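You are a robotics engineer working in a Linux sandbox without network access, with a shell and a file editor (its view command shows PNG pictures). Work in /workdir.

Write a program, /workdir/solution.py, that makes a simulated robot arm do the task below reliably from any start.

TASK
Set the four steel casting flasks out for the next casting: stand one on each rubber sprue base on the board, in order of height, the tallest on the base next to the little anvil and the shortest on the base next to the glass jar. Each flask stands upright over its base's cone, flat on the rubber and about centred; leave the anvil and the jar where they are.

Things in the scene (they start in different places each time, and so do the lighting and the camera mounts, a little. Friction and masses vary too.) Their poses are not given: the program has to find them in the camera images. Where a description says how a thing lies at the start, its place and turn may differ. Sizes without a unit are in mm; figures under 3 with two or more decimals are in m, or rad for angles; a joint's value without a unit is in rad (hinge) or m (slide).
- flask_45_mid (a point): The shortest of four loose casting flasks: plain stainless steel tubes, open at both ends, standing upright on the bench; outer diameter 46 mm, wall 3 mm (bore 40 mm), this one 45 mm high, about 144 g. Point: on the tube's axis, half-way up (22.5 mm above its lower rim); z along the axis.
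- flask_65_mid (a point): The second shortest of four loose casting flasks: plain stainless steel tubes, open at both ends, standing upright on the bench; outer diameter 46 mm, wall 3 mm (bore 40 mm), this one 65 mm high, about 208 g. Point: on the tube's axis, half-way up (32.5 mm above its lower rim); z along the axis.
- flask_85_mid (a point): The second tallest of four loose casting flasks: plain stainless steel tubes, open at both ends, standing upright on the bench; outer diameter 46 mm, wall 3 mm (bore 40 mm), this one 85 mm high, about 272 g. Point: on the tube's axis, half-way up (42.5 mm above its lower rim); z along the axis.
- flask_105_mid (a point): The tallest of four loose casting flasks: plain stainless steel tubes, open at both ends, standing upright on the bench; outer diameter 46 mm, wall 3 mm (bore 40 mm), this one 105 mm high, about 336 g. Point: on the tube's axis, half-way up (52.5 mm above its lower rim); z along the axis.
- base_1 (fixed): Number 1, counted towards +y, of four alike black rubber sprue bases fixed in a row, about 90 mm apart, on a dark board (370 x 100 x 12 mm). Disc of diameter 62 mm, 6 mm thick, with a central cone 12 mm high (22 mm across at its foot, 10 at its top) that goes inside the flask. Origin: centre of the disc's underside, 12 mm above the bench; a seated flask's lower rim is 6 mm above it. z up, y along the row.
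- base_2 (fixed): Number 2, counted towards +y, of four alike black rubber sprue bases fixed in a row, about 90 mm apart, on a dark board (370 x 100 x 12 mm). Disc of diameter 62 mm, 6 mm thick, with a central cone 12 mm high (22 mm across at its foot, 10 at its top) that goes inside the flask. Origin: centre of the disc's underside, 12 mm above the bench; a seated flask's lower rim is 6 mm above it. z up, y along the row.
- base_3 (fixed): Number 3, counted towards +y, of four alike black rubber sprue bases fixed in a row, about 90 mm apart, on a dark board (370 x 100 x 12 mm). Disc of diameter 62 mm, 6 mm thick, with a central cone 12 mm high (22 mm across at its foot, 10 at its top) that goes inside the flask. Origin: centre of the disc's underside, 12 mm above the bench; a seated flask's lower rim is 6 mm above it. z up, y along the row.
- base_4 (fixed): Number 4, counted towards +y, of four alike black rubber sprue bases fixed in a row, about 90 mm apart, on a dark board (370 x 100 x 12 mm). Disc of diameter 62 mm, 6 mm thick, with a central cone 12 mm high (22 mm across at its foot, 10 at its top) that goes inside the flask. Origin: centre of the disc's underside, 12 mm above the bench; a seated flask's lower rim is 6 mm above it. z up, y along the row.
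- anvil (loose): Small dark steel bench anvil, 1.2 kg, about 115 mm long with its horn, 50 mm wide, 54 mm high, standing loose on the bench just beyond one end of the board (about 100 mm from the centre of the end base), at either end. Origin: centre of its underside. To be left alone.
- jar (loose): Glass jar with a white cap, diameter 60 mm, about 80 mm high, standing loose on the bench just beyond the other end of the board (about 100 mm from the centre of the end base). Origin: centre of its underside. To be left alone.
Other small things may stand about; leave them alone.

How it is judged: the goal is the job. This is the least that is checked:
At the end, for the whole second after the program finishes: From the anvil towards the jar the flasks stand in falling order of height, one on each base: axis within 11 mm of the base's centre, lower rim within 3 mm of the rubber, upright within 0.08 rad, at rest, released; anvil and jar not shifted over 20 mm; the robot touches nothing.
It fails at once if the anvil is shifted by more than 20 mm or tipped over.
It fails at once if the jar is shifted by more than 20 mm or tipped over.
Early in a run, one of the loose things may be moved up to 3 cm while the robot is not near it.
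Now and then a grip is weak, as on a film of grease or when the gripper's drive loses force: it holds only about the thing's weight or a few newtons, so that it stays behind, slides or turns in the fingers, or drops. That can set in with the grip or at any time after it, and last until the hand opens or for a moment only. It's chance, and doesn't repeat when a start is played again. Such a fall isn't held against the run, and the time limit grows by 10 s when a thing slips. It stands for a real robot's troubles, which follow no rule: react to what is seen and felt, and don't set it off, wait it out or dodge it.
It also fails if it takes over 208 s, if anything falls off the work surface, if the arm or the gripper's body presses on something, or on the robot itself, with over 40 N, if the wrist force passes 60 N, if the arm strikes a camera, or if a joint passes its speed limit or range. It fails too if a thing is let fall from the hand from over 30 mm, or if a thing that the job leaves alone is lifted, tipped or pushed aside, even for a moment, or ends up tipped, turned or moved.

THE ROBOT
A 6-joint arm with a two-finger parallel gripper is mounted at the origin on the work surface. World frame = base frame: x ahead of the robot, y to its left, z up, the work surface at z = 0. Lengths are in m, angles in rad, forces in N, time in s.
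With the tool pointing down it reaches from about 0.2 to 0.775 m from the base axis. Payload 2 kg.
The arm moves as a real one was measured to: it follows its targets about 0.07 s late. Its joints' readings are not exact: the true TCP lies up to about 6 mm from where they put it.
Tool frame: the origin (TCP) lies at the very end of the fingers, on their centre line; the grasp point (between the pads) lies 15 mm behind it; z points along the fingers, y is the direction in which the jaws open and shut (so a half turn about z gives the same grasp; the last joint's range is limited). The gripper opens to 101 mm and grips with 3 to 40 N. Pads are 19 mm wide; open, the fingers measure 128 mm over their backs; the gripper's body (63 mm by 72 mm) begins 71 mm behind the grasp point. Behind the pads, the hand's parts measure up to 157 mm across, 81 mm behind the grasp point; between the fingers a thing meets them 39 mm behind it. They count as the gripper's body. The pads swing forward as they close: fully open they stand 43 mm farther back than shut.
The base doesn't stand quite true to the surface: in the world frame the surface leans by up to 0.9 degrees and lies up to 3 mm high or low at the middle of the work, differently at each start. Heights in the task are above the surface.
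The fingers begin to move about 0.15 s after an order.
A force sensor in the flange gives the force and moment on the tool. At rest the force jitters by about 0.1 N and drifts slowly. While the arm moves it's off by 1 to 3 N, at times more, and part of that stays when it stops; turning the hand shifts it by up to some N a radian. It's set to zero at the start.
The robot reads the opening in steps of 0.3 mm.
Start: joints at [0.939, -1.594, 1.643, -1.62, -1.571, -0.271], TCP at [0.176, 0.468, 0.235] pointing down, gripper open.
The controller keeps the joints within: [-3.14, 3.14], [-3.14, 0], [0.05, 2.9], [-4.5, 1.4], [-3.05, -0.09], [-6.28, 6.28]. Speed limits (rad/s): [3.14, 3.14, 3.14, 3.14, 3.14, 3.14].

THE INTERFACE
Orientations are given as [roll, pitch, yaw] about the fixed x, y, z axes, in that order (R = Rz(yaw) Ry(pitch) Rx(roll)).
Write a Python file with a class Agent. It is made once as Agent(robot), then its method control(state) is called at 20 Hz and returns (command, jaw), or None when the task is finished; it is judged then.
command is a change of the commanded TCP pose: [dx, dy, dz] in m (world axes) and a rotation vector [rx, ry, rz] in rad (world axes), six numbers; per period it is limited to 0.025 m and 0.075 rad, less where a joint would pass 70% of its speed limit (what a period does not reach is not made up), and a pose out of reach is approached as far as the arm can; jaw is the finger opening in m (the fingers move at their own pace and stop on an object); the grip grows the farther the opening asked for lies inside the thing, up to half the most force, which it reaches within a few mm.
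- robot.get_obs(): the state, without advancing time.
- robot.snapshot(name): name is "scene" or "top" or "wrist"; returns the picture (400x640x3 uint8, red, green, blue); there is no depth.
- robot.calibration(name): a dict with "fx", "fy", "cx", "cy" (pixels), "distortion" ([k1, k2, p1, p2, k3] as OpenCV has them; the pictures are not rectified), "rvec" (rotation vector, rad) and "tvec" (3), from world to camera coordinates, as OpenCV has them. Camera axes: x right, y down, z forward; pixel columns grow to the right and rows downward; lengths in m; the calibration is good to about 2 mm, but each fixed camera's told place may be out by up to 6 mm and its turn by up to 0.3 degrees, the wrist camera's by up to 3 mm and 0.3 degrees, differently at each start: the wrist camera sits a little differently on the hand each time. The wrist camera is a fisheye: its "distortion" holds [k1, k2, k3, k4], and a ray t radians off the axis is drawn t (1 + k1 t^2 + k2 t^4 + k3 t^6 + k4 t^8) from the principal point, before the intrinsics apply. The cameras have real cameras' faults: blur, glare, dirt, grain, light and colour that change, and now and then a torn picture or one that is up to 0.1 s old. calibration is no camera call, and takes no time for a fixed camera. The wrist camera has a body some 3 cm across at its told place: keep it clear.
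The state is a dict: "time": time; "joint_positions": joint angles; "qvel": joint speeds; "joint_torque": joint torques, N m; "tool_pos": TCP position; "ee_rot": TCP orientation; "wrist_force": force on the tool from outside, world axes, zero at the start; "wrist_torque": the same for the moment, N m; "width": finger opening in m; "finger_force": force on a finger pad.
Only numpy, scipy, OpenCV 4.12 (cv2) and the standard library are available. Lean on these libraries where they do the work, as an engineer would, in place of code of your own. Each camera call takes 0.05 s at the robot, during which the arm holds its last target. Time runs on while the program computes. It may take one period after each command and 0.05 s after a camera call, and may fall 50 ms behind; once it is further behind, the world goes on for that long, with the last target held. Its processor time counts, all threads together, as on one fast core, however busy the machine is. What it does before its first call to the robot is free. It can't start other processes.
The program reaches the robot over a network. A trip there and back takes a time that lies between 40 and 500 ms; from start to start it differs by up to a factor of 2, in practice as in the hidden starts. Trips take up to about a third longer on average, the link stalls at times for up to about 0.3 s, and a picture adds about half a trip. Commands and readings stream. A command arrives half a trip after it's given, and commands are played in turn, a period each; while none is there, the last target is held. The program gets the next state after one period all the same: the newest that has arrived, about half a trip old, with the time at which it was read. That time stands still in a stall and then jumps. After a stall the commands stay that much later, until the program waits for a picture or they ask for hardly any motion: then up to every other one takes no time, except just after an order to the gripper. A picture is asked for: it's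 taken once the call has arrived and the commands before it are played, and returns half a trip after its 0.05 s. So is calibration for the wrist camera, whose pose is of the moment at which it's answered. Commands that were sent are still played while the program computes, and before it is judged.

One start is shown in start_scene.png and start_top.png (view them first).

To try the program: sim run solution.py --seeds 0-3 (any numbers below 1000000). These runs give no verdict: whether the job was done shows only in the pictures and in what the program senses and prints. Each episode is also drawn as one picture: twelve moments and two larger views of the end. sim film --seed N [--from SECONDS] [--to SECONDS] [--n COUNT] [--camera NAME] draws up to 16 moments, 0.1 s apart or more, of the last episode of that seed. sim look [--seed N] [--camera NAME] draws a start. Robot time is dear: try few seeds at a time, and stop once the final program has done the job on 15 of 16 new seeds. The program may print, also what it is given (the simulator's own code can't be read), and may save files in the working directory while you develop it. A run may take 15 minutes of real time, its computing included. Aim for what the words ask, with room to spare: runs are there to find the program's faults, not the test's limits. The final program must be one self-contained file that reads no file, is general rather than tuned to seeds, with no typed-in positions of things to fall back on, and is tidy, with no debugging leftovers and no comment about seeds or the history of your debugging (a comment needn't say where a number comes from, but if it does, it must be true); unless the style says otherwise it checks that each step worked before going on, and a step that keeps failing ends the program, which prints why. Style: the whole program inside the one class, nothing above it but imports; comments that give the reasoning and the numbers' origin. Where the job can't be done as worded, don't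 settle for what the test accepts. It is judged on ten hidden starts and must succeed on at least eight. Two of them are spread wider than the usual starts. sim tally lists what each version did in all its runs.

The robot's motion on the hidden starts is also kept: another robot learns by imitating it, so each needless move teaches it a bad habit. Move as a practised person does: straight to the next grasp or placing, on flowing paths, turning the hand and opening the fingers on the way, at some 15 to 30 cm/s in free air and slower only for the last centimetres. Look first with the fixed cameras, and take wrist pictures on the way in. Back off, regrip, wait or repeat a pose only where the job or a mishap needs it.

View /workdir/start_scene.png

View /workdir/start_top.png

```bash
cd /workdir; ls -la; sim --help; sim run --help; sim look --help; sim film --help; nproc; python3 -V
```

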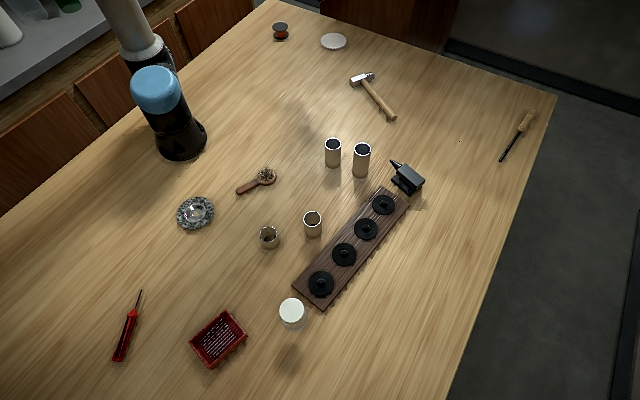

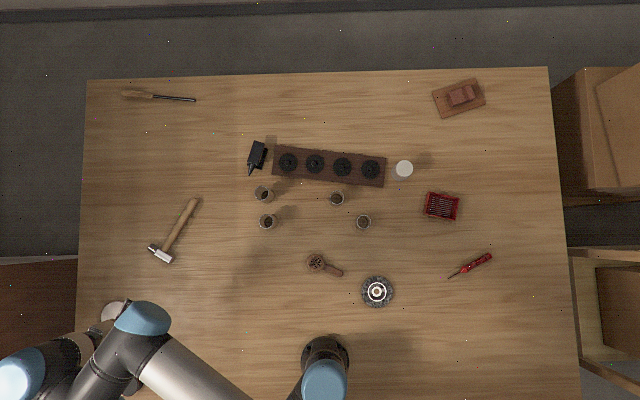

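```text
total 860
drwxr-xr-x  3 agent agent   4096 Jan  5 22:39 .
drwxr-xr-x 23 root  root    4096 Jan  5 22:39 ..
drwxr-xr-x  2 agent agent   4096 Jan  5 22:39 pics
-rw-r--r--  1 agent agent 395203 Jan  1  1970 start_scene.png
-rw-r--r--  1 agent agent 468053 Jan  1  1970 start_top.png
usage: sim [-h] {run,look,film,tally} ...

positional arguments:
  {run,look,film,tally}

options:
  -h, --help            show this help message and exit
usage: sim run [-h] [--seeds SEEDS] [--film] program

positional arguments:
  program

options:
  -h, --help     show this help message and exit
  --seeds SEEDS
  --film
usage: sim look [-h] [--seed SEED] [--camera CAMERA]

options:
  -h, --help       show this help message and exit
  --seed SEED
  --camera CAMERA
usage: sim film [-h] [--seed SEED] [--from START] [--to STOP] [--n N]
                [--camera CAMERA]

options:
  -h, --help       show this help message and exit
  --seed SEED
  --from START
  --to STOP
  --n N
  --camera CAMERA
4
Python 3.13.15
```

```bash
cd /workdir; mkdir -p data; cat > probe.py <<'E'
import numpy as np, cv2, pickle, os, time
class Agent:
    def __init__(s, robot):
        s.r=robot
    def control(s, st):
        r=s.r
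        d={'st':st}
        for n in ['top','scene','wrist']:
            d[n]=[r.snapshot(n) for _ in range(2)]
            d[n+'_cal']=r.calibration(n)
            print(n, r.get_obs()['time'], d[n+'_cal'])
        print(st)
        print(os.getcwd())
        pickle.dump(d,open('data/p_%d.pkl'%time.time_ns(),'wb'))
        return None
E
time sim run probe.py --seeds 0-1; ls data pics; sim look --seed 2; sim tally
```

```text
seed 0: ran (4.7 s)
  peaks (forces smoothed over 0.04 s; joint_speed as a share of its limit): {'wrist_N': 0.05, 'joint_speed': 0.0}
  printed:
    top 0.8583 {'fx': 366.35, 'fy': 366.46, 'cx': 321.98, 'cy': 193.03, 'distortion': array([-0.0326 ,  0.03686, -0.00016, -0.00024, -0.01284]), 'rvec': array([ 2.15504324, -2.17166057,  0.10995468]), 'tvec': array([-0.00246296,  0.51073532,  1.15086017])}
    scene 1.9083 {'fx': 359.50000000000006, 'fy': 359.11111111111114, 'cx': 327.5388888888889, 'cy': 200.0, 'distortion': array([-5.457e-02,  6.415e-02,  2.800e-04, -1.000e-05, -2.073e-02]), 'rvec': array([ 2.51374971,  0.78944942, -0.20470708]), 'tvec': array([-0.40962511, -0.2106098 ,  1.12228556])}
    wrist 3.2583 {'fx': 213.0, 'fy': 213.1, 'cx': 319.5, 'cy': 199.5, 'distortion': array([-0.0129, -0.0052,  0.    ,  0.    ]), 'rvec': array([-2.6700369 ,  0.48744918,  0.1057605 ]), 'tvec': array([-0.00456969,  0.37076878,  0.6205891 ])}
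    {'time': 0.0, 'joint_positions': array([ 0.938688, -1.5939  ,  1.643412, -1.6203  , -1.5708  , -0.27132 ]), 'qvel': array([ 1.34452286e-03, -4.75434566e-04, -9.78057108e-04, -2.17757801e-03,
           -2.46402341e-04, -7.73263885e-05]), 'joint_torque': array([-7.97004122e-03, -2.15894763e+01, -2.25193229e+01, -2.40548123e+00,
           -8.84638082e-03,  1.70564523e-03]), 'tool_pos': array([0.1765022 , 0.46779935, 0.23498797]), 'ee_rot': array([3.14159135e+00, 9.00661524e-06, 1.21000800e+00]), 'wrist_force': array([0., 0., 0.]), 'wrist_torque': array([-6.89360063e-05, -9.69951632e-04,  5.86733829e-04]), 'finger_force': 0.0, 'width': 0.100804}
    /workdir
seed 1: ran (4.59 s)
  peaks (forces smoothed over 0.04 s; joint_speed as a share of its limit): {'wrist_N': 0.02, 'joint_speed': 0.0}
  printed:
    top 0.8583 {'fx': 366.35, 'fy': 366.46, 'cx': 321.98, 'cy': 193.03, 'distortion': array([-0.0326 ,  0.03686, -0.00016, -0.00024, -0.01284]), 'rvec': array([ 2.14516924, -2.18894777,  0.1125645 ]), 'tvec': array([0.01881579, 0.50664812, 1.17227542])}
    scene 1.8417 {'fx': 359.50000000000006, 'fy': 359.11111111111114, 'cx': 327.5388888888889, 'cy': 200.0, 'distortion': array([-5.457e-02,  6.415e-02,  2.800e-04, -1.000e-05, -2.073e-02]), 'rvec': array([ 2.48398897,  0.74316658, -0.22269632]), 'tvec': array([-0.42280767, -0.18850331,  1.10356953])}
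    wrist 3.1417 {'fx': 213.0, 'fy': 213.1, 'cx': 319.5, 'cy': 199.5, 'distortion': array([-0.0129, -0.0052,  0.    ,  0.    ]), 'rvec': array([-2.67003704,  0.48744908,  0.10576041]), 'tvec': array([-0.00456897,  0.37076916,  0.6205881 ])}
    {'time': 0.0, 'joint_positions': array([ 0.9387  , -1.5939  ,  1.6434  , -1.620312, -1.5708  , -0.271296]), 'qvel': array([-0.00033932,  0.00035947, -0.00265987,  0.00042023,  0.00145714,
            0.00199338]), 'joint_torque': array([-3.36364898e-01, -2.09814362e+01, -2.25529718e+01, -2.42953032e+00,
           -1.16831457e-02,  4.01923816e-03]), 'tool_pos': array([0.17650146, 0.46780812, 0.23499507]), 'ee_rot': array([ 3.14158491e+00, -1.41156018e-05,  1.20999600e+00]), 'wrist_force': array([0., 0., 0.]), 'wrist_torque': array([0.01124229, 0.00749443, 0.00423622]), 'finger_force': 0.0, 'width': 0.100804}
    /workdir
2 run
data:
p_1799213808146250394.pkl
p_1799213808485092044.pkl

pics:
picture: /workdir/pics/look_1.png
version 1, probe.py: 2 runs, on seeds 0-1; peak wrist force 0 N, highest fall 0 mm, largest shift of a thing to be left alone 0 mm
The program as it stands hasn't run.

real	0m6.909s
user	0m0.023s
sys	0m0.008s
```

```bash
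cd /workdir; sed -i '/print/d' probe.py; sim run probe.py --seeds 2-11 | tail -3; cat > m.py <<'E'
import numpy as np, cv2, pickle, glob
F=sorted(glob.glob('data/p_*.pkl')); D=[pickle.load(open(f,'rb')) for f in F]
for n in ['top','scene']:
    cv2.imwrite(n+'_all.png',np.vstack([np.hstack([D[3*i+j][n][0] for j in range(3)]) for i in range(4)])[...,::-1])
cv2.imwrite('w.png',np.hstack([D[0]['wrist'][0],D[1]['wrist'][0]])[...,::-1])
from scipy.spatial.transform import Rotation as R
for d in D[:4]:
  for n in ['top','scene','wrist']:
    c=d[n+'_cal'];Rm=R.from_rotvec(c['rvec']).as_matrix();p=-Rm.T@c['tvec'];print(n,p,Rm[2])
  Rt=R.from_euler('xyz',d['st']['ee_rot']).as_matrix();print(Rt.T@(p-d['st']['tool_pos']),'\n',Rt.T@Rm.T)
E
python3 m.py
```

View /workdir/top_all.png

View /workdir/scene_all.png

View /workdir/w.png

```text
seed 11: ran (5.45 s)
  peaks (forces smoothed over 0.04 s; joint_speed as a share of its limit): {'wrist_N': 0.03, 'joint_speed': 0.0}
10 run
top [ 0.38429127 -0.01285382  1.19895403] [ 0.10728025  0.0054891  -0.99421367]
scene [ 0.75663907 -0.3778083   0.86973117] [-0.2812947   0.41160892 -0.86686296]
wrist [0.21464743 0.55674499 0.40814543] [-0.14719225 -0.39228432 -0.90799089]
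[ 0.09668338  0.00429074 -0.17315832] 
 [[-1.58757687e-04 -9.07994973e-01 -4.18981031e-01]
 [ 9.99999569e-01 -5.27386959e-04  7.64013320e-04]
 [-9.14685386e-04 -4.18980729e-01  9.07994665e-01]]
top [0.38161087 0.0087309  1.21884082] [ 1.04529179e-01 -1.27721173e-04 -9.94521812e-01]
scene [ 0.76950819 -0.39126641  0.82881438] [-0.29842349  0.44474866 -0.84447738]
wrist [0.21464665 0.55674516 0.40814444] [-0.14719215 -0.39228424 -0.90799094]
[ 0.09667938  0.0042937  -0.17314797] 
 [[-1.46640741e-04 -9.07985342e-01 -4.19001907e-01]
 [ 9.99999577e-01 -5.13718772e-04  7.63262484e-04]
 [-9.08280292e-04 -4.19001618e-01  9.07985033e-01]]
top [0.37274778 0.00261172 1.21953196] [ 0.09694997  0.01437419 -0.99518545]
scene [ 0.76217748 -0.38351862  0.85731869] [-0.27605566  0.40652999 -0.87093435]
wrist [0.21464641 0.55674596 0.40814479] [-0.14719233 -0.39228421 -0.90799092]
[ 0.09668081  0.00430458 -0.17315013] 
 [[-1.58873358e-04 -9.07987466e-01 -4.18997298e-01]
 [ 9.99999551e-01 -5.35821381e-04  7.81975955e-04]
 [-9.34532077e-04 -4.18996985e-01  9.07987144e-01]]
top [0.37676306 0.004001   1.20772746] [ 0.10254755 -0.00599708 -0.99471003]
scene [ 0.76297395 -0.39373424  0.8501451 ] [-0.2730959   0.43240051 -0.85933022]
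wrist [0.21464456 0.55674698 0.4081427 ] [-0.14719236 -0.39228414 -0.90799095]
[ 0.09667967  0.00430244 -0.17314598] 
 [[-1.82944087e-04 -9.07983984e-01 -4.19004835e-01]
 [ 9.99999560e-01 -5.51481081e-04  7.58444665e-04]
 [-9.19728847e-04 -4.19004512e-01  9.07983685e-01]]
```

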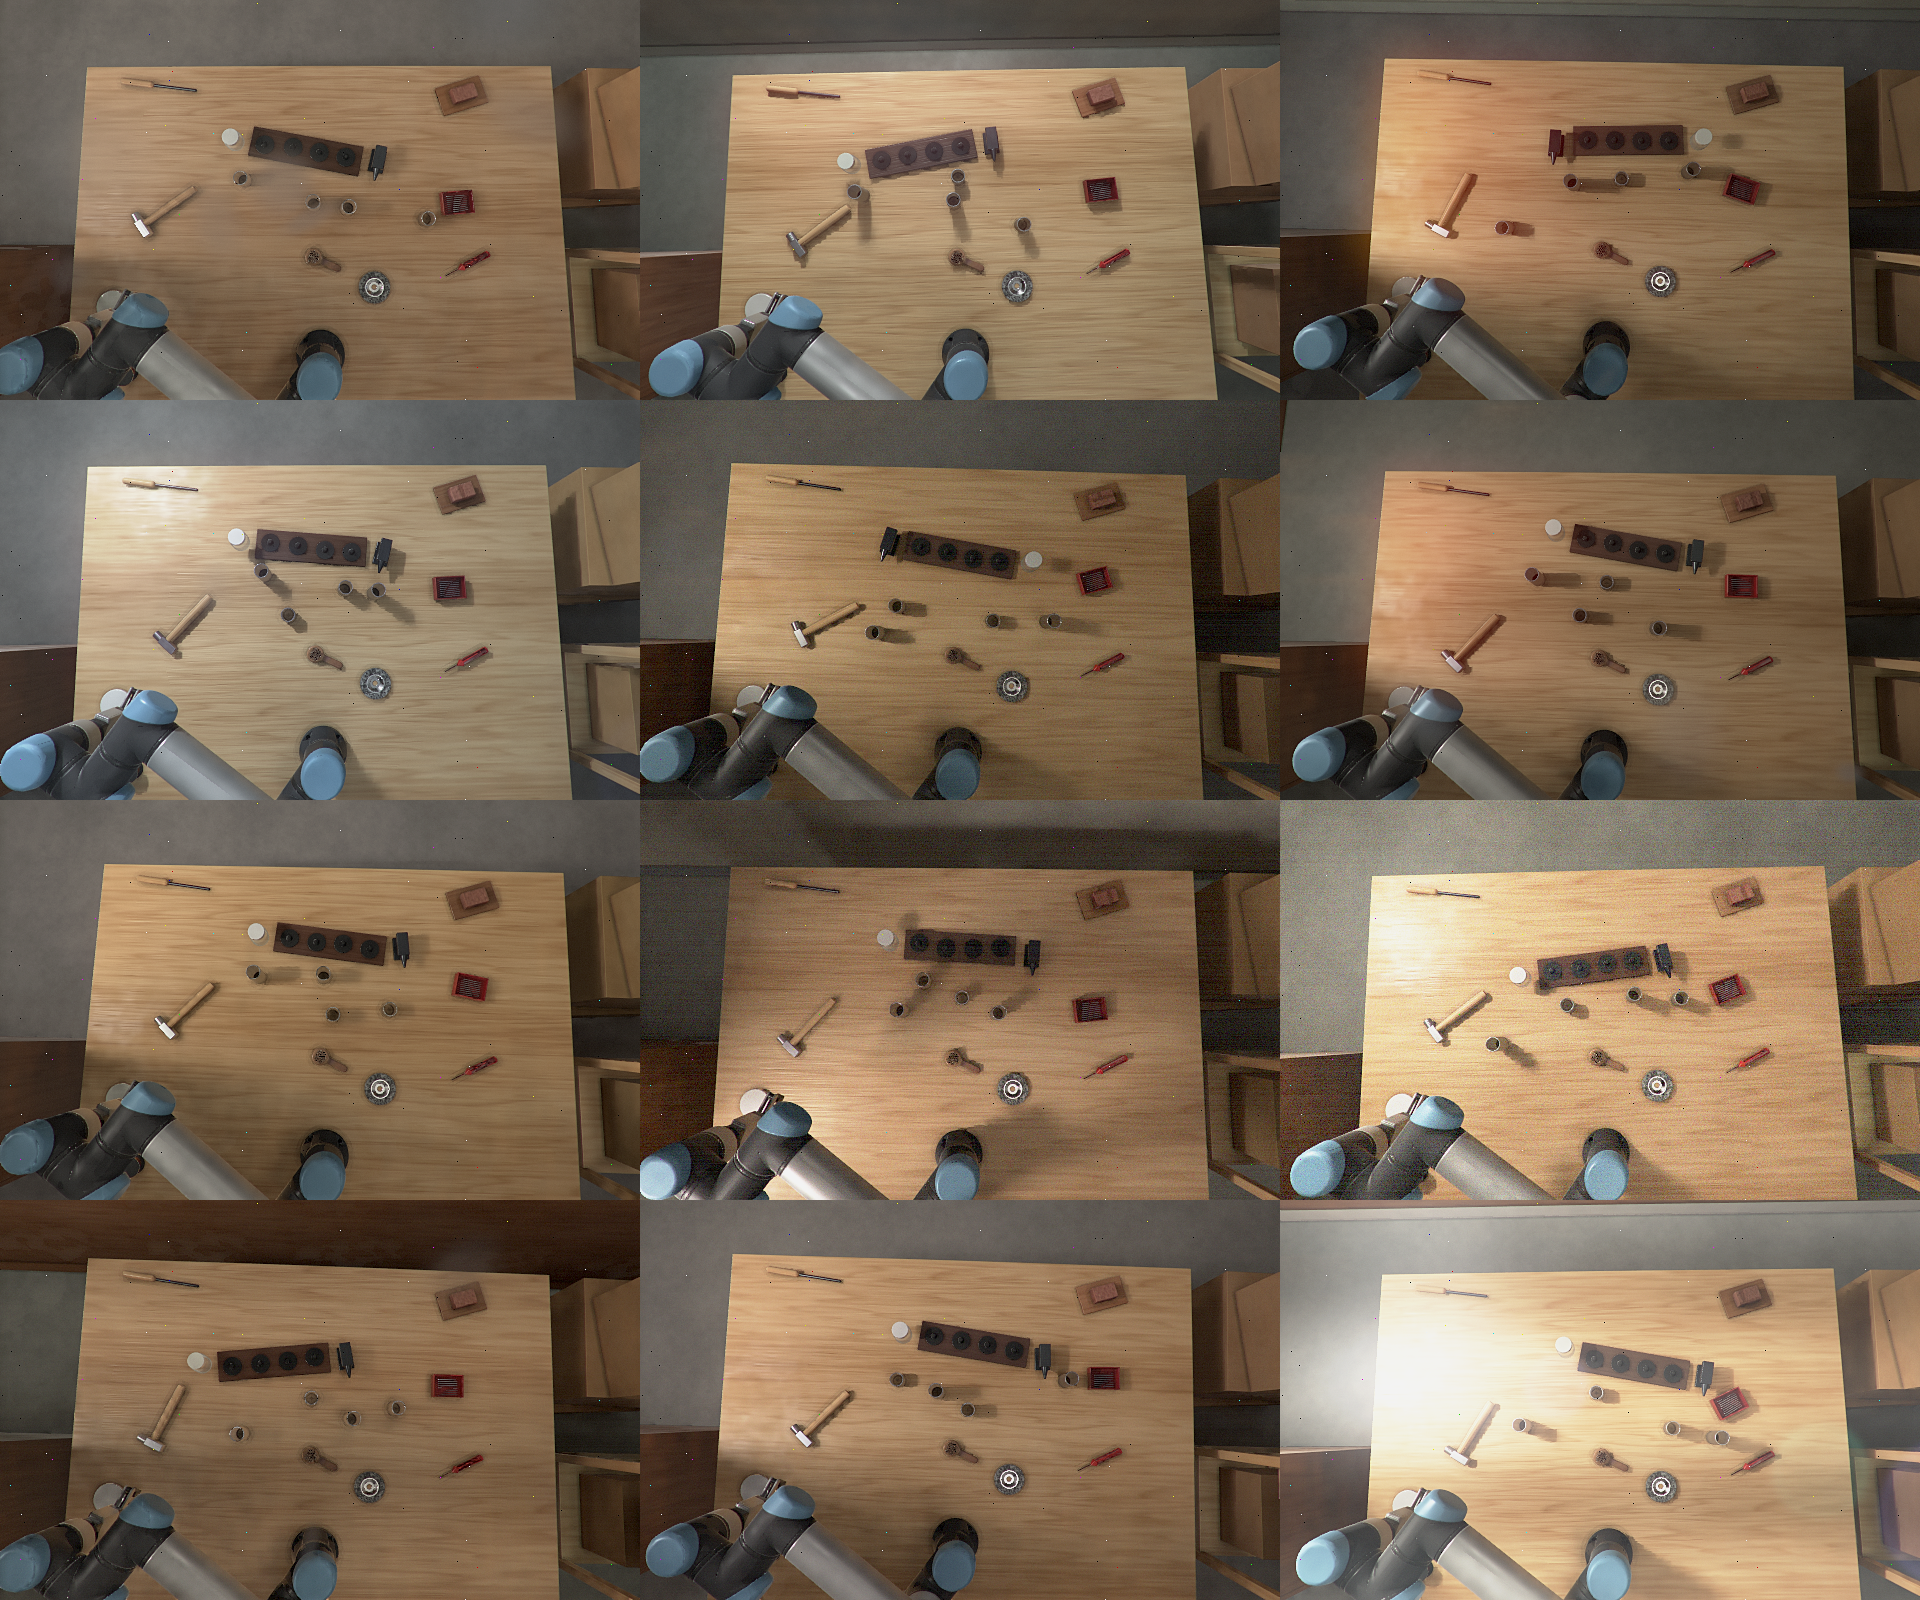

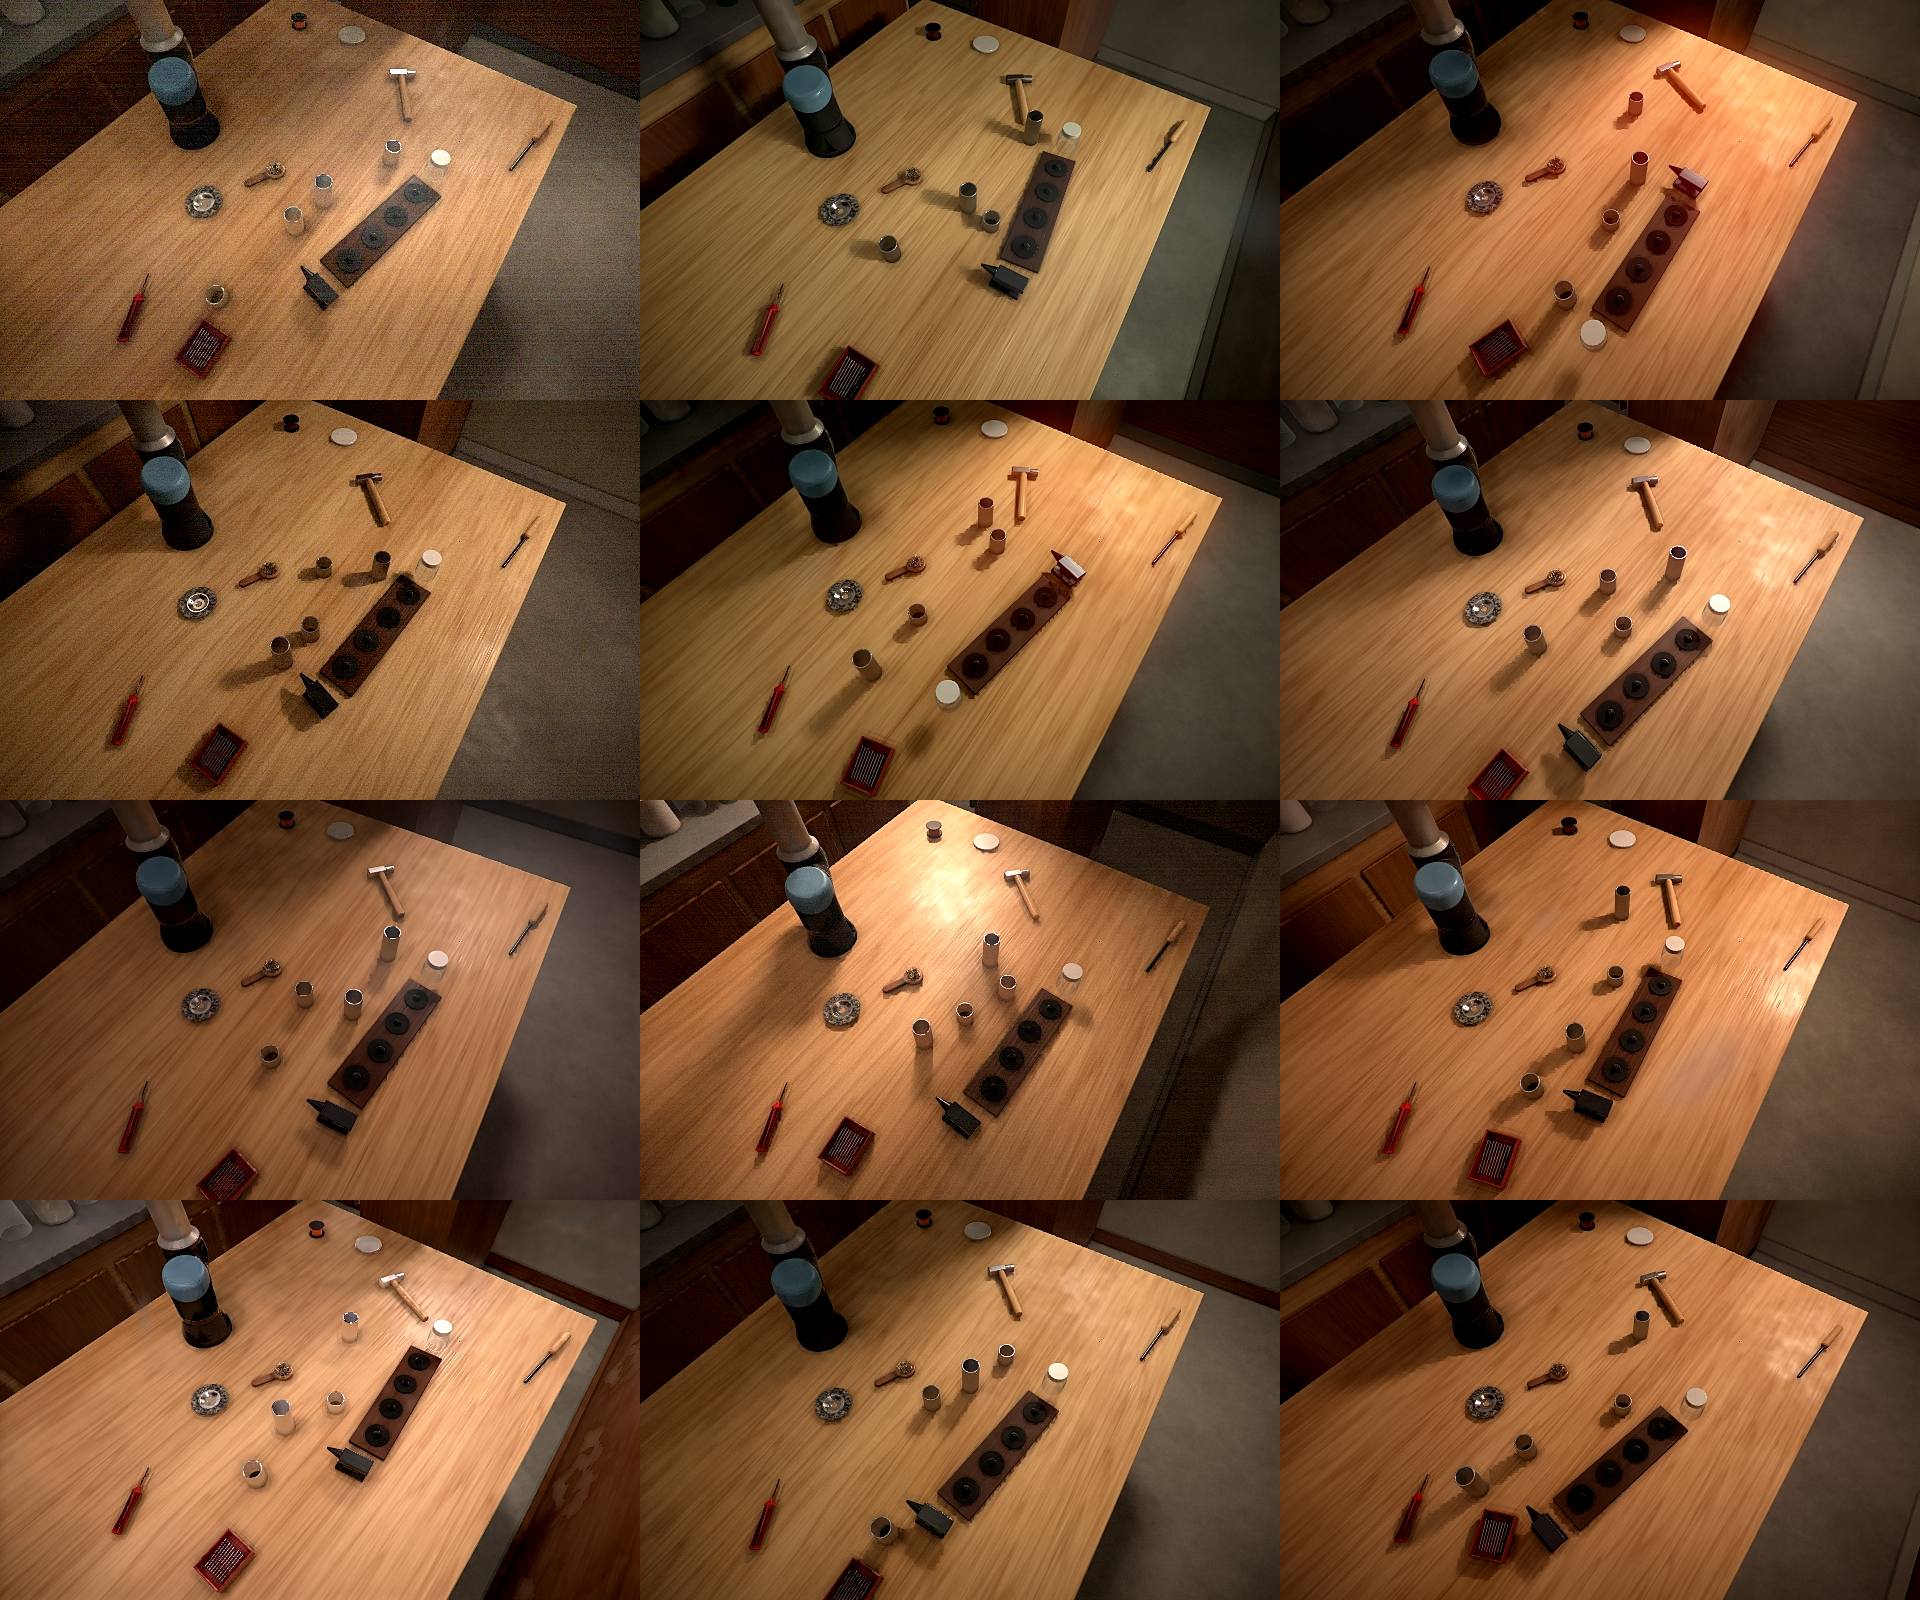

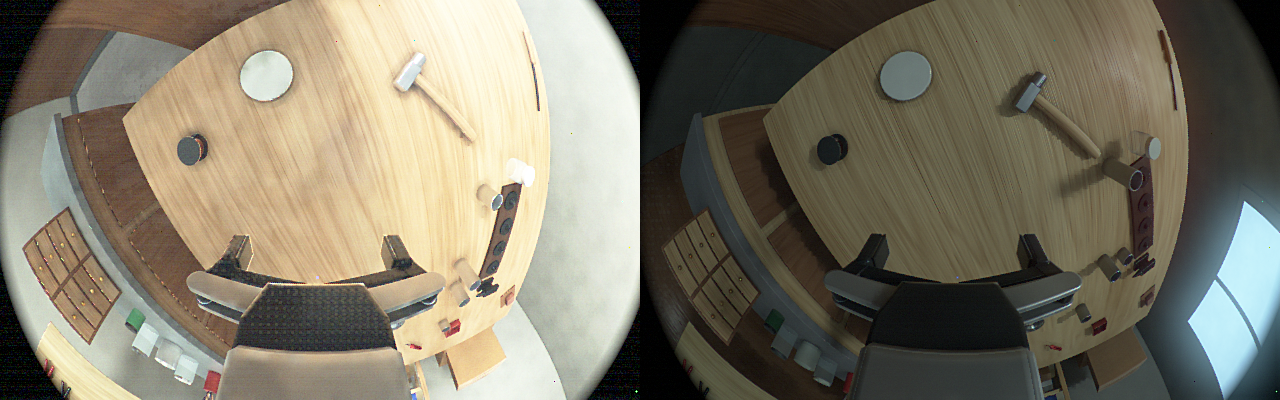

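```bash
cd /workdir; cat > m2.py <<'E'
import numpy as np, cv2, pickle, glob
F=sorted(glob.glob('data/p_*.pkl')); D=[pickle.load(open(f,'rb')) for f in F]
rows=[]
for i in [0,3,9,11]:
    a=D[i]['top'][0][115:255,180:460]; b=D[i]['scene'][0][120:320,170:470]
    rows.append(np.hstack([cv2.resize(a,(1000,500),interpolation=cv2.INTER_CUBIC),cv2.resize(b,(750,500),interpolation=cv2.INTER_CUBIC)]))
cv2.imwrite('z.png',np.vstack(rows)[...,::-1])
E
python3 m2.py
```

View /workdir/z.png

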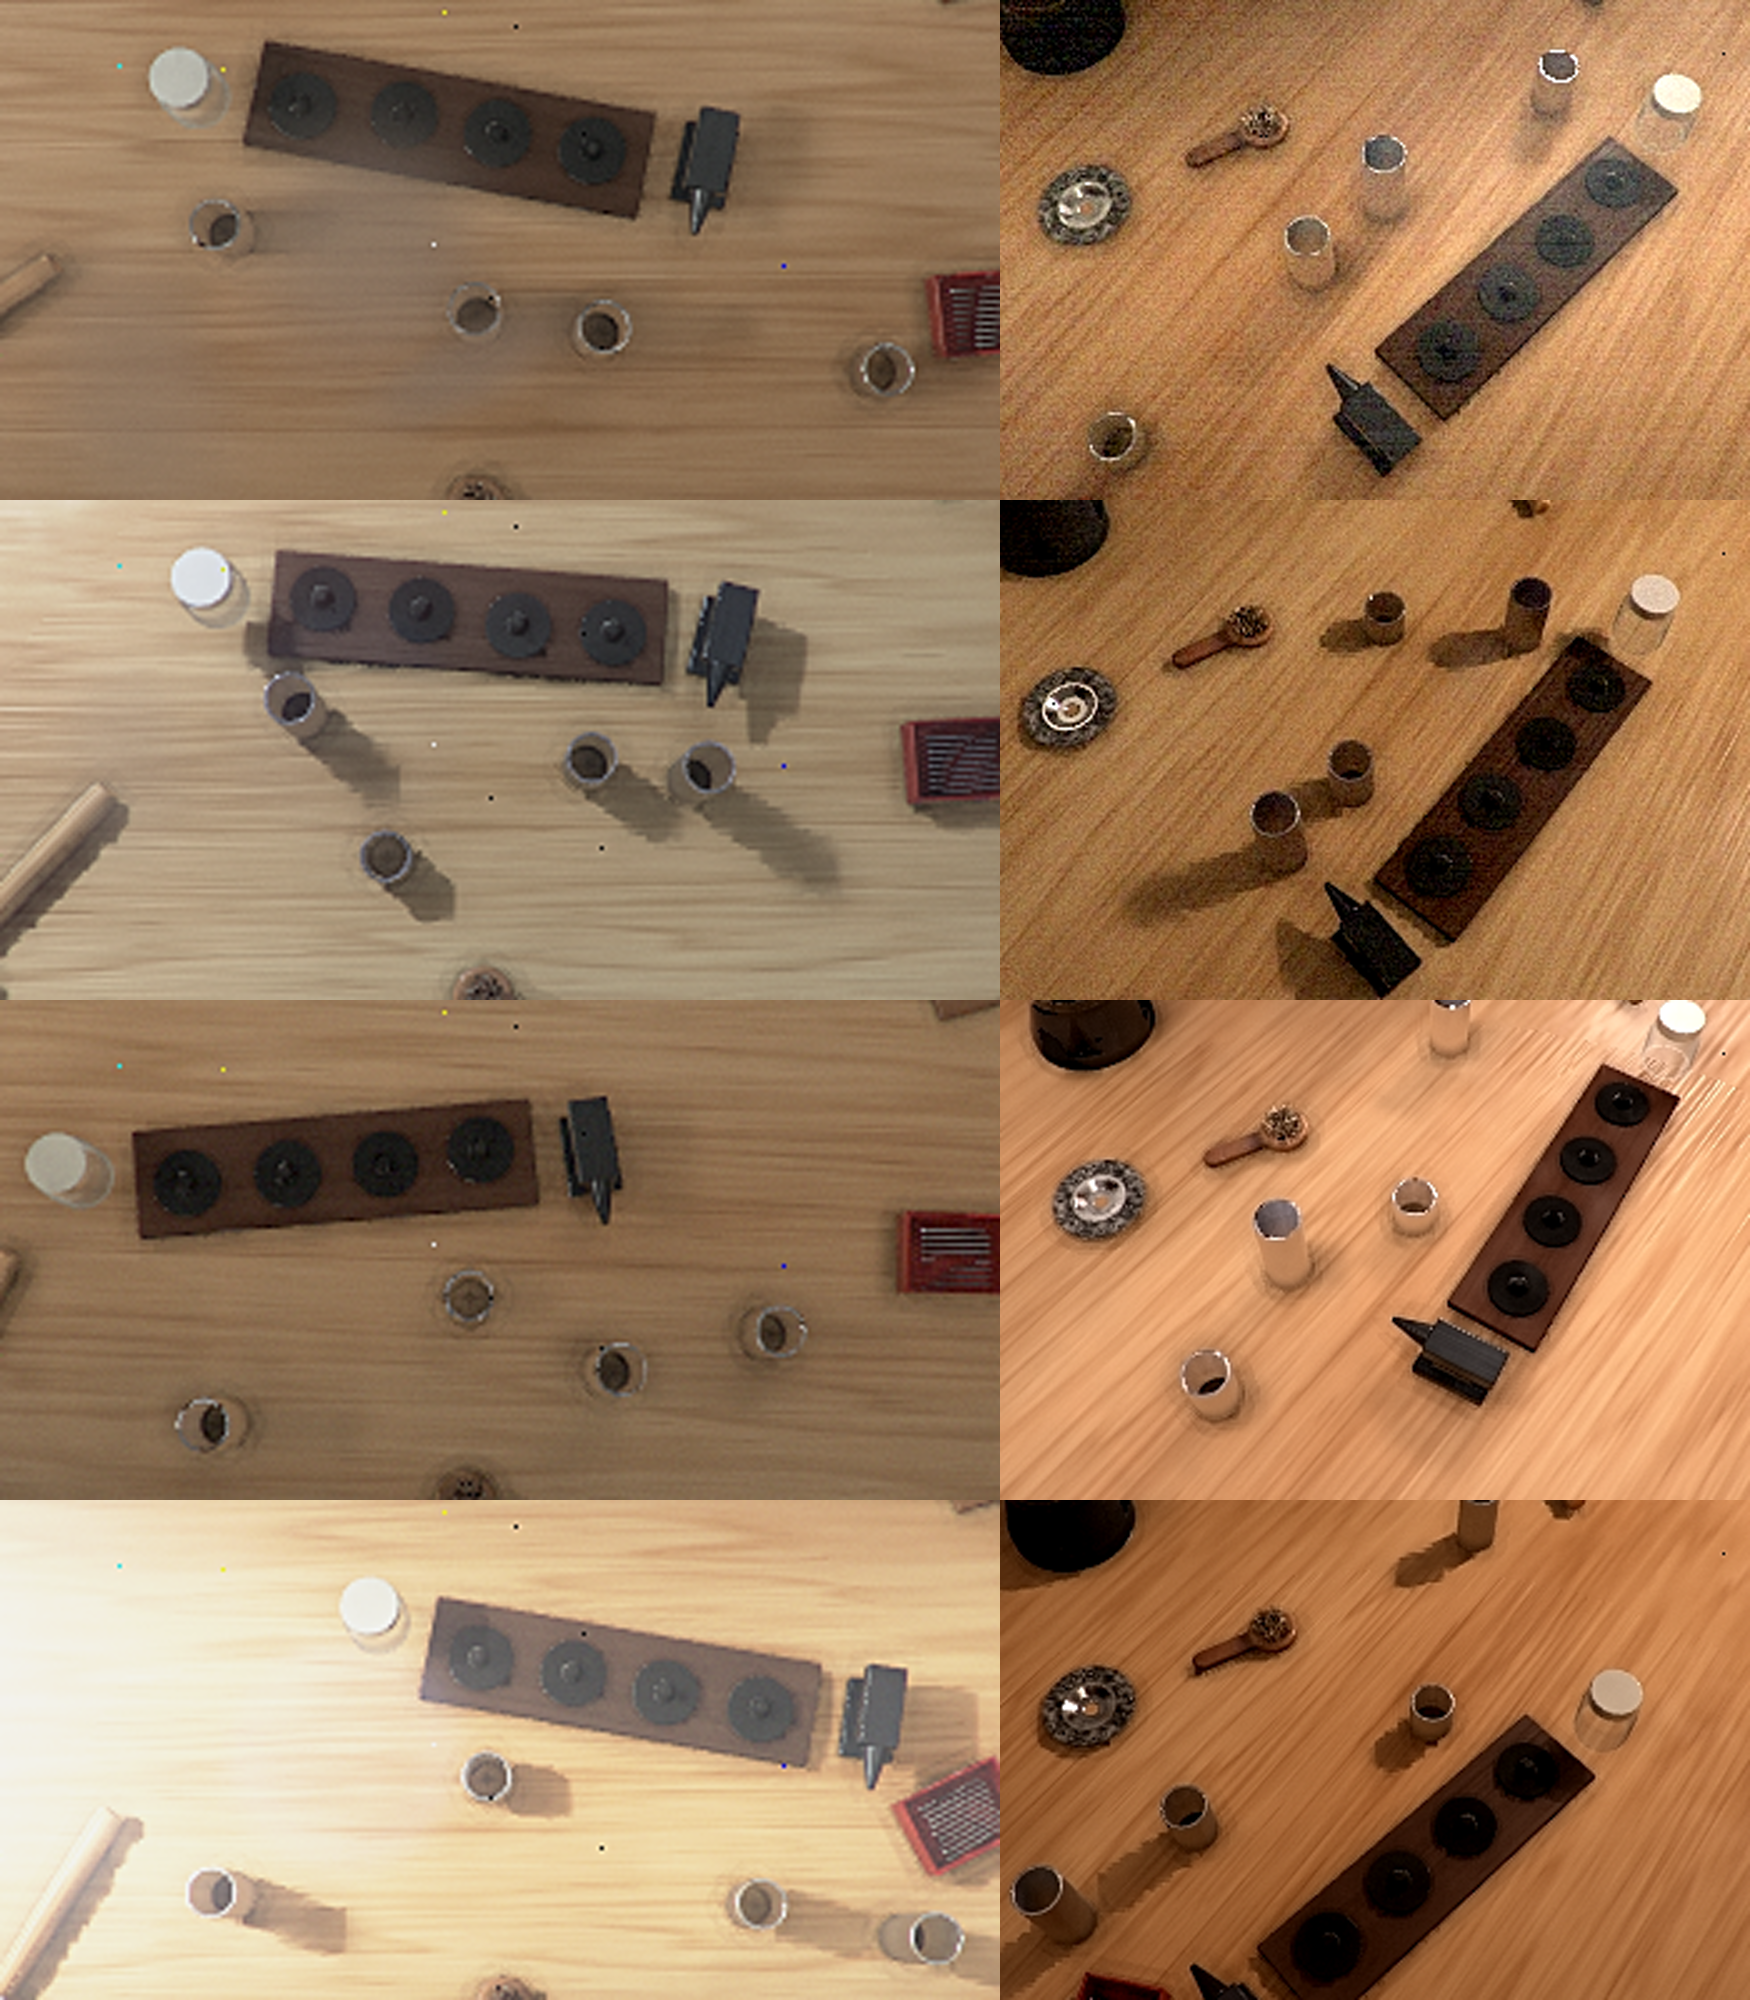

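```bash
cd /workdir; cat > v1.py <<'E'
import numpy as np, cv2, pickle, glob, time, itertools
from scipy.spatial.transform import Rotation as R
cv2.setNumThreads(1)
F=sorted(glob.glob('data/p_*.pkl')); D=[pickle.load(open(f,'rb')) for f in F]
def view(img,c):
    Rm=R.from_rotvec(c['rvec']).as_matrix()
    return dict(img=np.sqrt(img.astype(np.float32)+4),R=Rm,eye=-Rm.T@c['tvec'],K=np.array([[c['fx'],0,c['cx']],[0,c['fy'],c['cy']],[0,0,1]]),d=np.array(c['distortion'],float))
def project(v,P):
    Q=((P.reshape(-1,3)-v['eye'])@v['R'].T).reshape(-1,1,3)
    f=cv2.fisheye.projectPoints if len(v['d'])==4 else cv2.projectPoints
    return f(Q,np.zeros(3),np.zeros(3),v['K'],v['d'])[0].reshape(P.shape[:-1]+(2,))
def plane(v,xs,ys,z):
    from scipy.interpolate import RectBivariateSpline as S
    cx=np.linspace(xs[0],xs[-1],12);cy=np.linspace(ys[0],ys[-1],12)
    uv=project(v,np.stack(np.broadcast_arrays(cx[:,None],cy[None],z),-1))
    m=[S(cx,cy,uv[...,k])(xs,ys).astype(np.float32) for k in (0,1)]
    return cv2.remap(v['img'],m[0],m[1],cv2.INTER_CUBIC,borderMode=cv2.BORDER_REPLICATE)
def ring(im,r,w):
    gx=cv2.Sobel(im,cv2.CV_32F,0,1);gy=cv2.Sobel(im,cv2.CV_32F,1,0)
    o=np.ones((1,3),np.float32)
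    xx,yy,xy=[cv2.transform(a,o) for a in (gx*gx,gy*gy,gx*gy)]
    e=xx+yy; e=e+3*np.median(e[::3,::3])+1e-6
    n=int(r+3*w);a,b=np.mgrid[-n:n+1,-n:n+1];k=np.exp(-.5*((np.hypot(a,b)-r)/w)**2);k/=k.sum();t=2*np.arctan2(b,a)
    return cv2.filter2D((xx-yy)/e,-1,k*np.cos(t))+cv2.filter2D(2*xy/e,-1,k*np.sin(t))
def peaks(s,n,r=10):
    i,j=np.nonzero((s==cv2.dilate(s,np.ones((2*r+1,2*r+1))))&(s>0.05));o=np.argsort(-s[i,j])[:n];return i[o],j[o]
st=.002;xs=np.arange(.15,.85,st);ys=np.arange(-.55,.55,st)
for k,d in enumerate(D):
    t=time.time();V=[view(d[n][0],d[n+'_cal']) for n in ('top','scene')]
    print('seed',k)
    for v in V:
        s=ring(plane(v,xs,ys,.017),.031/st,.0015/st)
        print('  base',' '.join('(%d %d %.2f)'%(xs[i]*1e3,ys[j]*1e3,s[i,j]) for i,j in zip(*peaks(s,7))))
    for v in V:
        s=ring(plane(v,xs,ys,.075),.0215/st,.002/st)
        print('  rim',' '.join('(%d %d %.2f)'%(xs[i]*1e3,ys[j]*1e3,s[i,j]) for i,j in zip(*peaks(s,8))))
    print(time.time()-t)
E
python3 v1.py
```

```text
seed 0
  base (212 -167 0.77) (702 296 0.62) (632 -85 0.56) (650 2 0.49) (424 -341 0.44) (676 182 0.44) (666 88 0.44)
  base (204 -169 0.48) (668 340 0.45) (656 90 0.31) (664 184 0.26) (294 24 0.24) (594 -103 0.23) (600 -191 0.23)
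  rim (424 -327 0.61) (464 -91 0.60) (228 -159 0.55) (554 250 0.55) (482 22 0.49) (692 282 0.46) (308 20 0.39) (634 -187 0.34)
  rim (548 246 0.50) (450 -83 0.45) (454 42 0.44) (430 -343 0.40) (238 -179 0.33) (674 286 0.33) (332 -5 0.30) (604 -195 0.22)
0.5195753574371338
seed 1
  base (204 -161 0.61) (626 394 0.56) (652 100 0.55) (640 188 0.53) (668 12 0.53) (624 276 0.50) (302 30 0.36)
  base (658 88 0.53) (632 264 0.52) (608 426 0.50) (646 178 0.50) (672 -1 0.48) (564 16 0.39) (482 412 0.38)
  rim (514 348 0.72) (556 22 0.70) (402 -181 0.69) (482 38 0.69) (206 -153 0.49) (610 380 0.42) (302 30 0.33) (624 92 0.30)
  rim (486 32 0.70) (508 360 0.69) (578 -3 0.63) (412 -195 0.63) (616 376 0.41) (340 -5 0.39) (440 -209 0.38) (510 -3 0.37)
0.11377286911010742
seed 2
  base (210 -173 0.81) (686 -313 0.59) (670 -17 0.59) (672 -197 0.52) (668 72 0.51) (670 -107 0.48) (304 10 0.46)
  base (668 -13 0.77) (668 76 0.75) (668 -289 0.68) (672 -195 0.65) (668 -103 0.65) (536 -35 0.41) (560 -253 0.37)
  rim (522 122 0.76) (534 -41 0.67) (370 330 0.66) (218 -157 0.66) (568 -267 0.66) (670 -291 0.39) (304 14 0.38) (528 -95 0.35)
  rim (510 138 0.78) (566 -259 0.72) (378 324 0.68) (546 -53 0.60) (338 -11 0.46) (400 282 0.46) (538 84 0.41) (676 36 0.40)
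0.11146092414855957
seed 3
  base (658 74 0.66) (692 278 0.63) (672 166 0.60) (636 -101 0.51) (644 -13 0.49) (208 -167 0.47) (304 24 0.43)
  base (214 -175 0.58) (658 72 0.44) (672 320 0.42) (672 164 0.38) (548 228 0.32) (308 14 0.31) (638 -107 0.31)
  rim (512 -75 0.72) (428 104 0.71) (502 -177 0.70) (568 188 0.63) (394 66 0.44) (682 264 0.43) (212 -163 0.43) (304 24 0.40)
  rim (492 -167 0.66) (564 194 0.65) (518 -81 0.59) (442 88 0.52) (248 -197 0.50) (674 266 0.36) (336 -7 0.31) (524 -195 0.29)
0.1089637279510498
seed 4
  base (214 -169 0.63) (630 -243 0.52) (654 48 0.36) (670 136 0.34) (632 -39 0.33) (376 278 0.32) (624 -127 0.29)
  base (624 -37 0.76) (646 50 0.70) (616 -125 0.69) (660 140 0.67) (602 -219 0.61) (310 22 0.41) (408 -103 0.38)
  rim (380 274 0.68) (466 206 0.64) (222 -167 0.57) (422 -97 0.57) (426 -295 0.45) (422 -265 0.37) (618 -223 0.37) (320 22 0.31)
  rim (406 -281 0.73) (366 284 0.73) (430 -113 0.67) (464 202 0.62) (484 166 0.48) (450 -291 0.47) (608 -227 0.43) (406 224 0.42)
0.1098177433013916
seed 5
  base (204 -169 0.81) (650 -197 0.66) (660 -105 0.63) (736 182 0.61) (684 -19 0.57) (392 -171 0.41) (698 70 0.40)
  base (684 -15 0.73) (662 -101 0.71) (700 76 0.71) (650 -193 0.69) (714 218 0.68) (550 10 0.42) (300 20 0.41)
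  rim (438 84 0.76) (566 238 0.72) (544 -1 0.71) (400 -167 0.69) (210 -167 0.66) (726 174 0.45) (658 -101 0.35) (300 20 0.35)
  rim (550 262 0.75) (392 -161 0.69) (440 84 0.68) (554 -9 0.67) (678 -125 0.44) (700 -35 0.43) (652 -209 0.42) (720 178 0.41)
0.10690617561340332
seed 6
  base (208 -171 0.73) (708 246 0.66) (678 42 0.65) (658 -133 0.63) (674 -45 0.58) (690 132 0.54) (304 22 0.42)
  base (676 46 0.80) (672 -43 0.73) (656 -131 0.72) (688 138 0.69) (688 292 0.62) (210 -169 0.40) (532 310 0.39)
  rim (216 -171 0.67) (562 236 0.65) (564 16 0.58) (432 -17 0.56) (458 -193 0.52) (698 236 0.45) (302 14 0.42) (670 46 0.37)
  rim (558 24 0.69) (546 260 0.62) (468 -203 0.58) (438 -19 0.56) (694 246 0.48) (576 -15 0.47) (244 -185 0.42) (672 -75 0.41)
0.10467243194580078
seed 7
  base (206 -173 0.72) (680 136 0.35) (694 248 0.35) (664 -43 0.27) (664 48 0.25) (460 198 0.25) (560 116 0.24)
  base (668 52 0.67) (670 -129 0.63) (666 -37 0.63) (682 142 0.56) (676 292 0.54) (500 4 0.36) (422 254 0.33)
  rim (210 -165 0.64) (456 196 0.54) (498 -7 0.49) (452 -123 0.47) (552 118 0.46) (686 242 0.30) (304 14 0.28) (662 -233 0.23)
  rim (558 116 0.64) (450 -115 0.62) (444 218 0.56) (510 -17 0.55) (688 250 0.38) (244 -183 0.36) (480 -141 0.35) (692 98 0.35)
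0.1184549331665039
seed 8
  base (214 -167 0.66) (584 280 0.39) (492 -253 0.26) (356 354 0.26) (524 -399 0.25) (514 -93 0.24) (456 78 0.23)
  base (594 74 0.65) (610 -15 0.61) (548 320 0.60) (590 166 0.54) (618 -101 0.53) (206 -167 0.40) (306 416 0.39)
  rim (362 346 0.63) (480 114 0.57) (222 -165 0.55) (508 -99 0.54) (490 -247 0.54) (576 264 0.31) (454 66 0.29) (188 508 0.26)
  rim (334 370 0.72) (494 -93 0.70) (488 -249 0.69) (482 100 0.69) (562 276 0.47) (616 38 0.43) (632 -41 0.39) (634 -125 0.39)
0.10988926887512207
seed 9
  base (208 -171 0.76) (612 102 0.72) (590 284 0.64) (600 192 0.64) (628 14 0.62) (604 402 0.56) (306 22 0.48)
  base (608 188 0.85) (620 98 0.85) (636 12 0.79) (596 278 0.77) (586 438 0.52) (220 -175 0.51) (320 16 0.44)
  rim (226 -163 0.61) (464 -253 0.53) (426 -113 0.53) (486 26 0.48) (370 250 0.48) (600 386 0.40) (612 100 0.35) (592 174 0.33)
  rim (416 -97 0.61) (476 -257 0.55) (508 6 0.51) (640 62 0.47) (612 150 0.47) (640 -19 0.46) (618 236 0.43) (256 -187 0.42)
0.11764931678771973
seed 10
  base (208 -169 0.79) (634 -179 0.62) (692 204 0.61) (650 -89 0.57) (676 88 0.55) (664 -1 0.53) (304 24 0.40)
  base (654 -85 0.74) (638 -175 0.72) (666 4 0.72) (676 244 0.65) (680 96 0.62) (212 -167 0.42) (526 226 0.40)
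  rim (212 -161 0.71) (492 76 0.67) (522 200 0.64) (538 -357 0.60) (430 -27 0.58) (686 194 0.43) (520 152 0.40) (306 18 0.39)
  rim (536 192 0.72) (540 -349 0.68) (480 96 0.68) (438 -25 0.67) (686 204 0.45) (692 56 0.42) (246 -175 0.42) (660 -113 0.41)
0.12241220474243164
seed 11
  base (202 -171 0.72) (588 -133 0.61) (606 -47 0.61) (670 146 0.59) (570 -219 0.57) (294 12 0.54) (622 40 0.51)
  base (610 -49 0.76) (574 -225 0.71) (590 -135 0.67) (626 36 0.65) (654 170 0.61) (504 34 0.43) (306 16 0.41)
  rim (402 278 0.76) (390 -203 0.72) (502 34 0.71) (358 -355 0.71) (208 -167 0.66) (358 -325 0.46) (662 138 0.42) (488 -17 0.37)
  rim (348 -349 0.75) (404 276 0.71) (398 -211 0.67) (520 16 0.64) (332 -9 0.46) (660 134 0.43) (610 -155 0.39) (432 224 0.39)
0.13091659545898438
```

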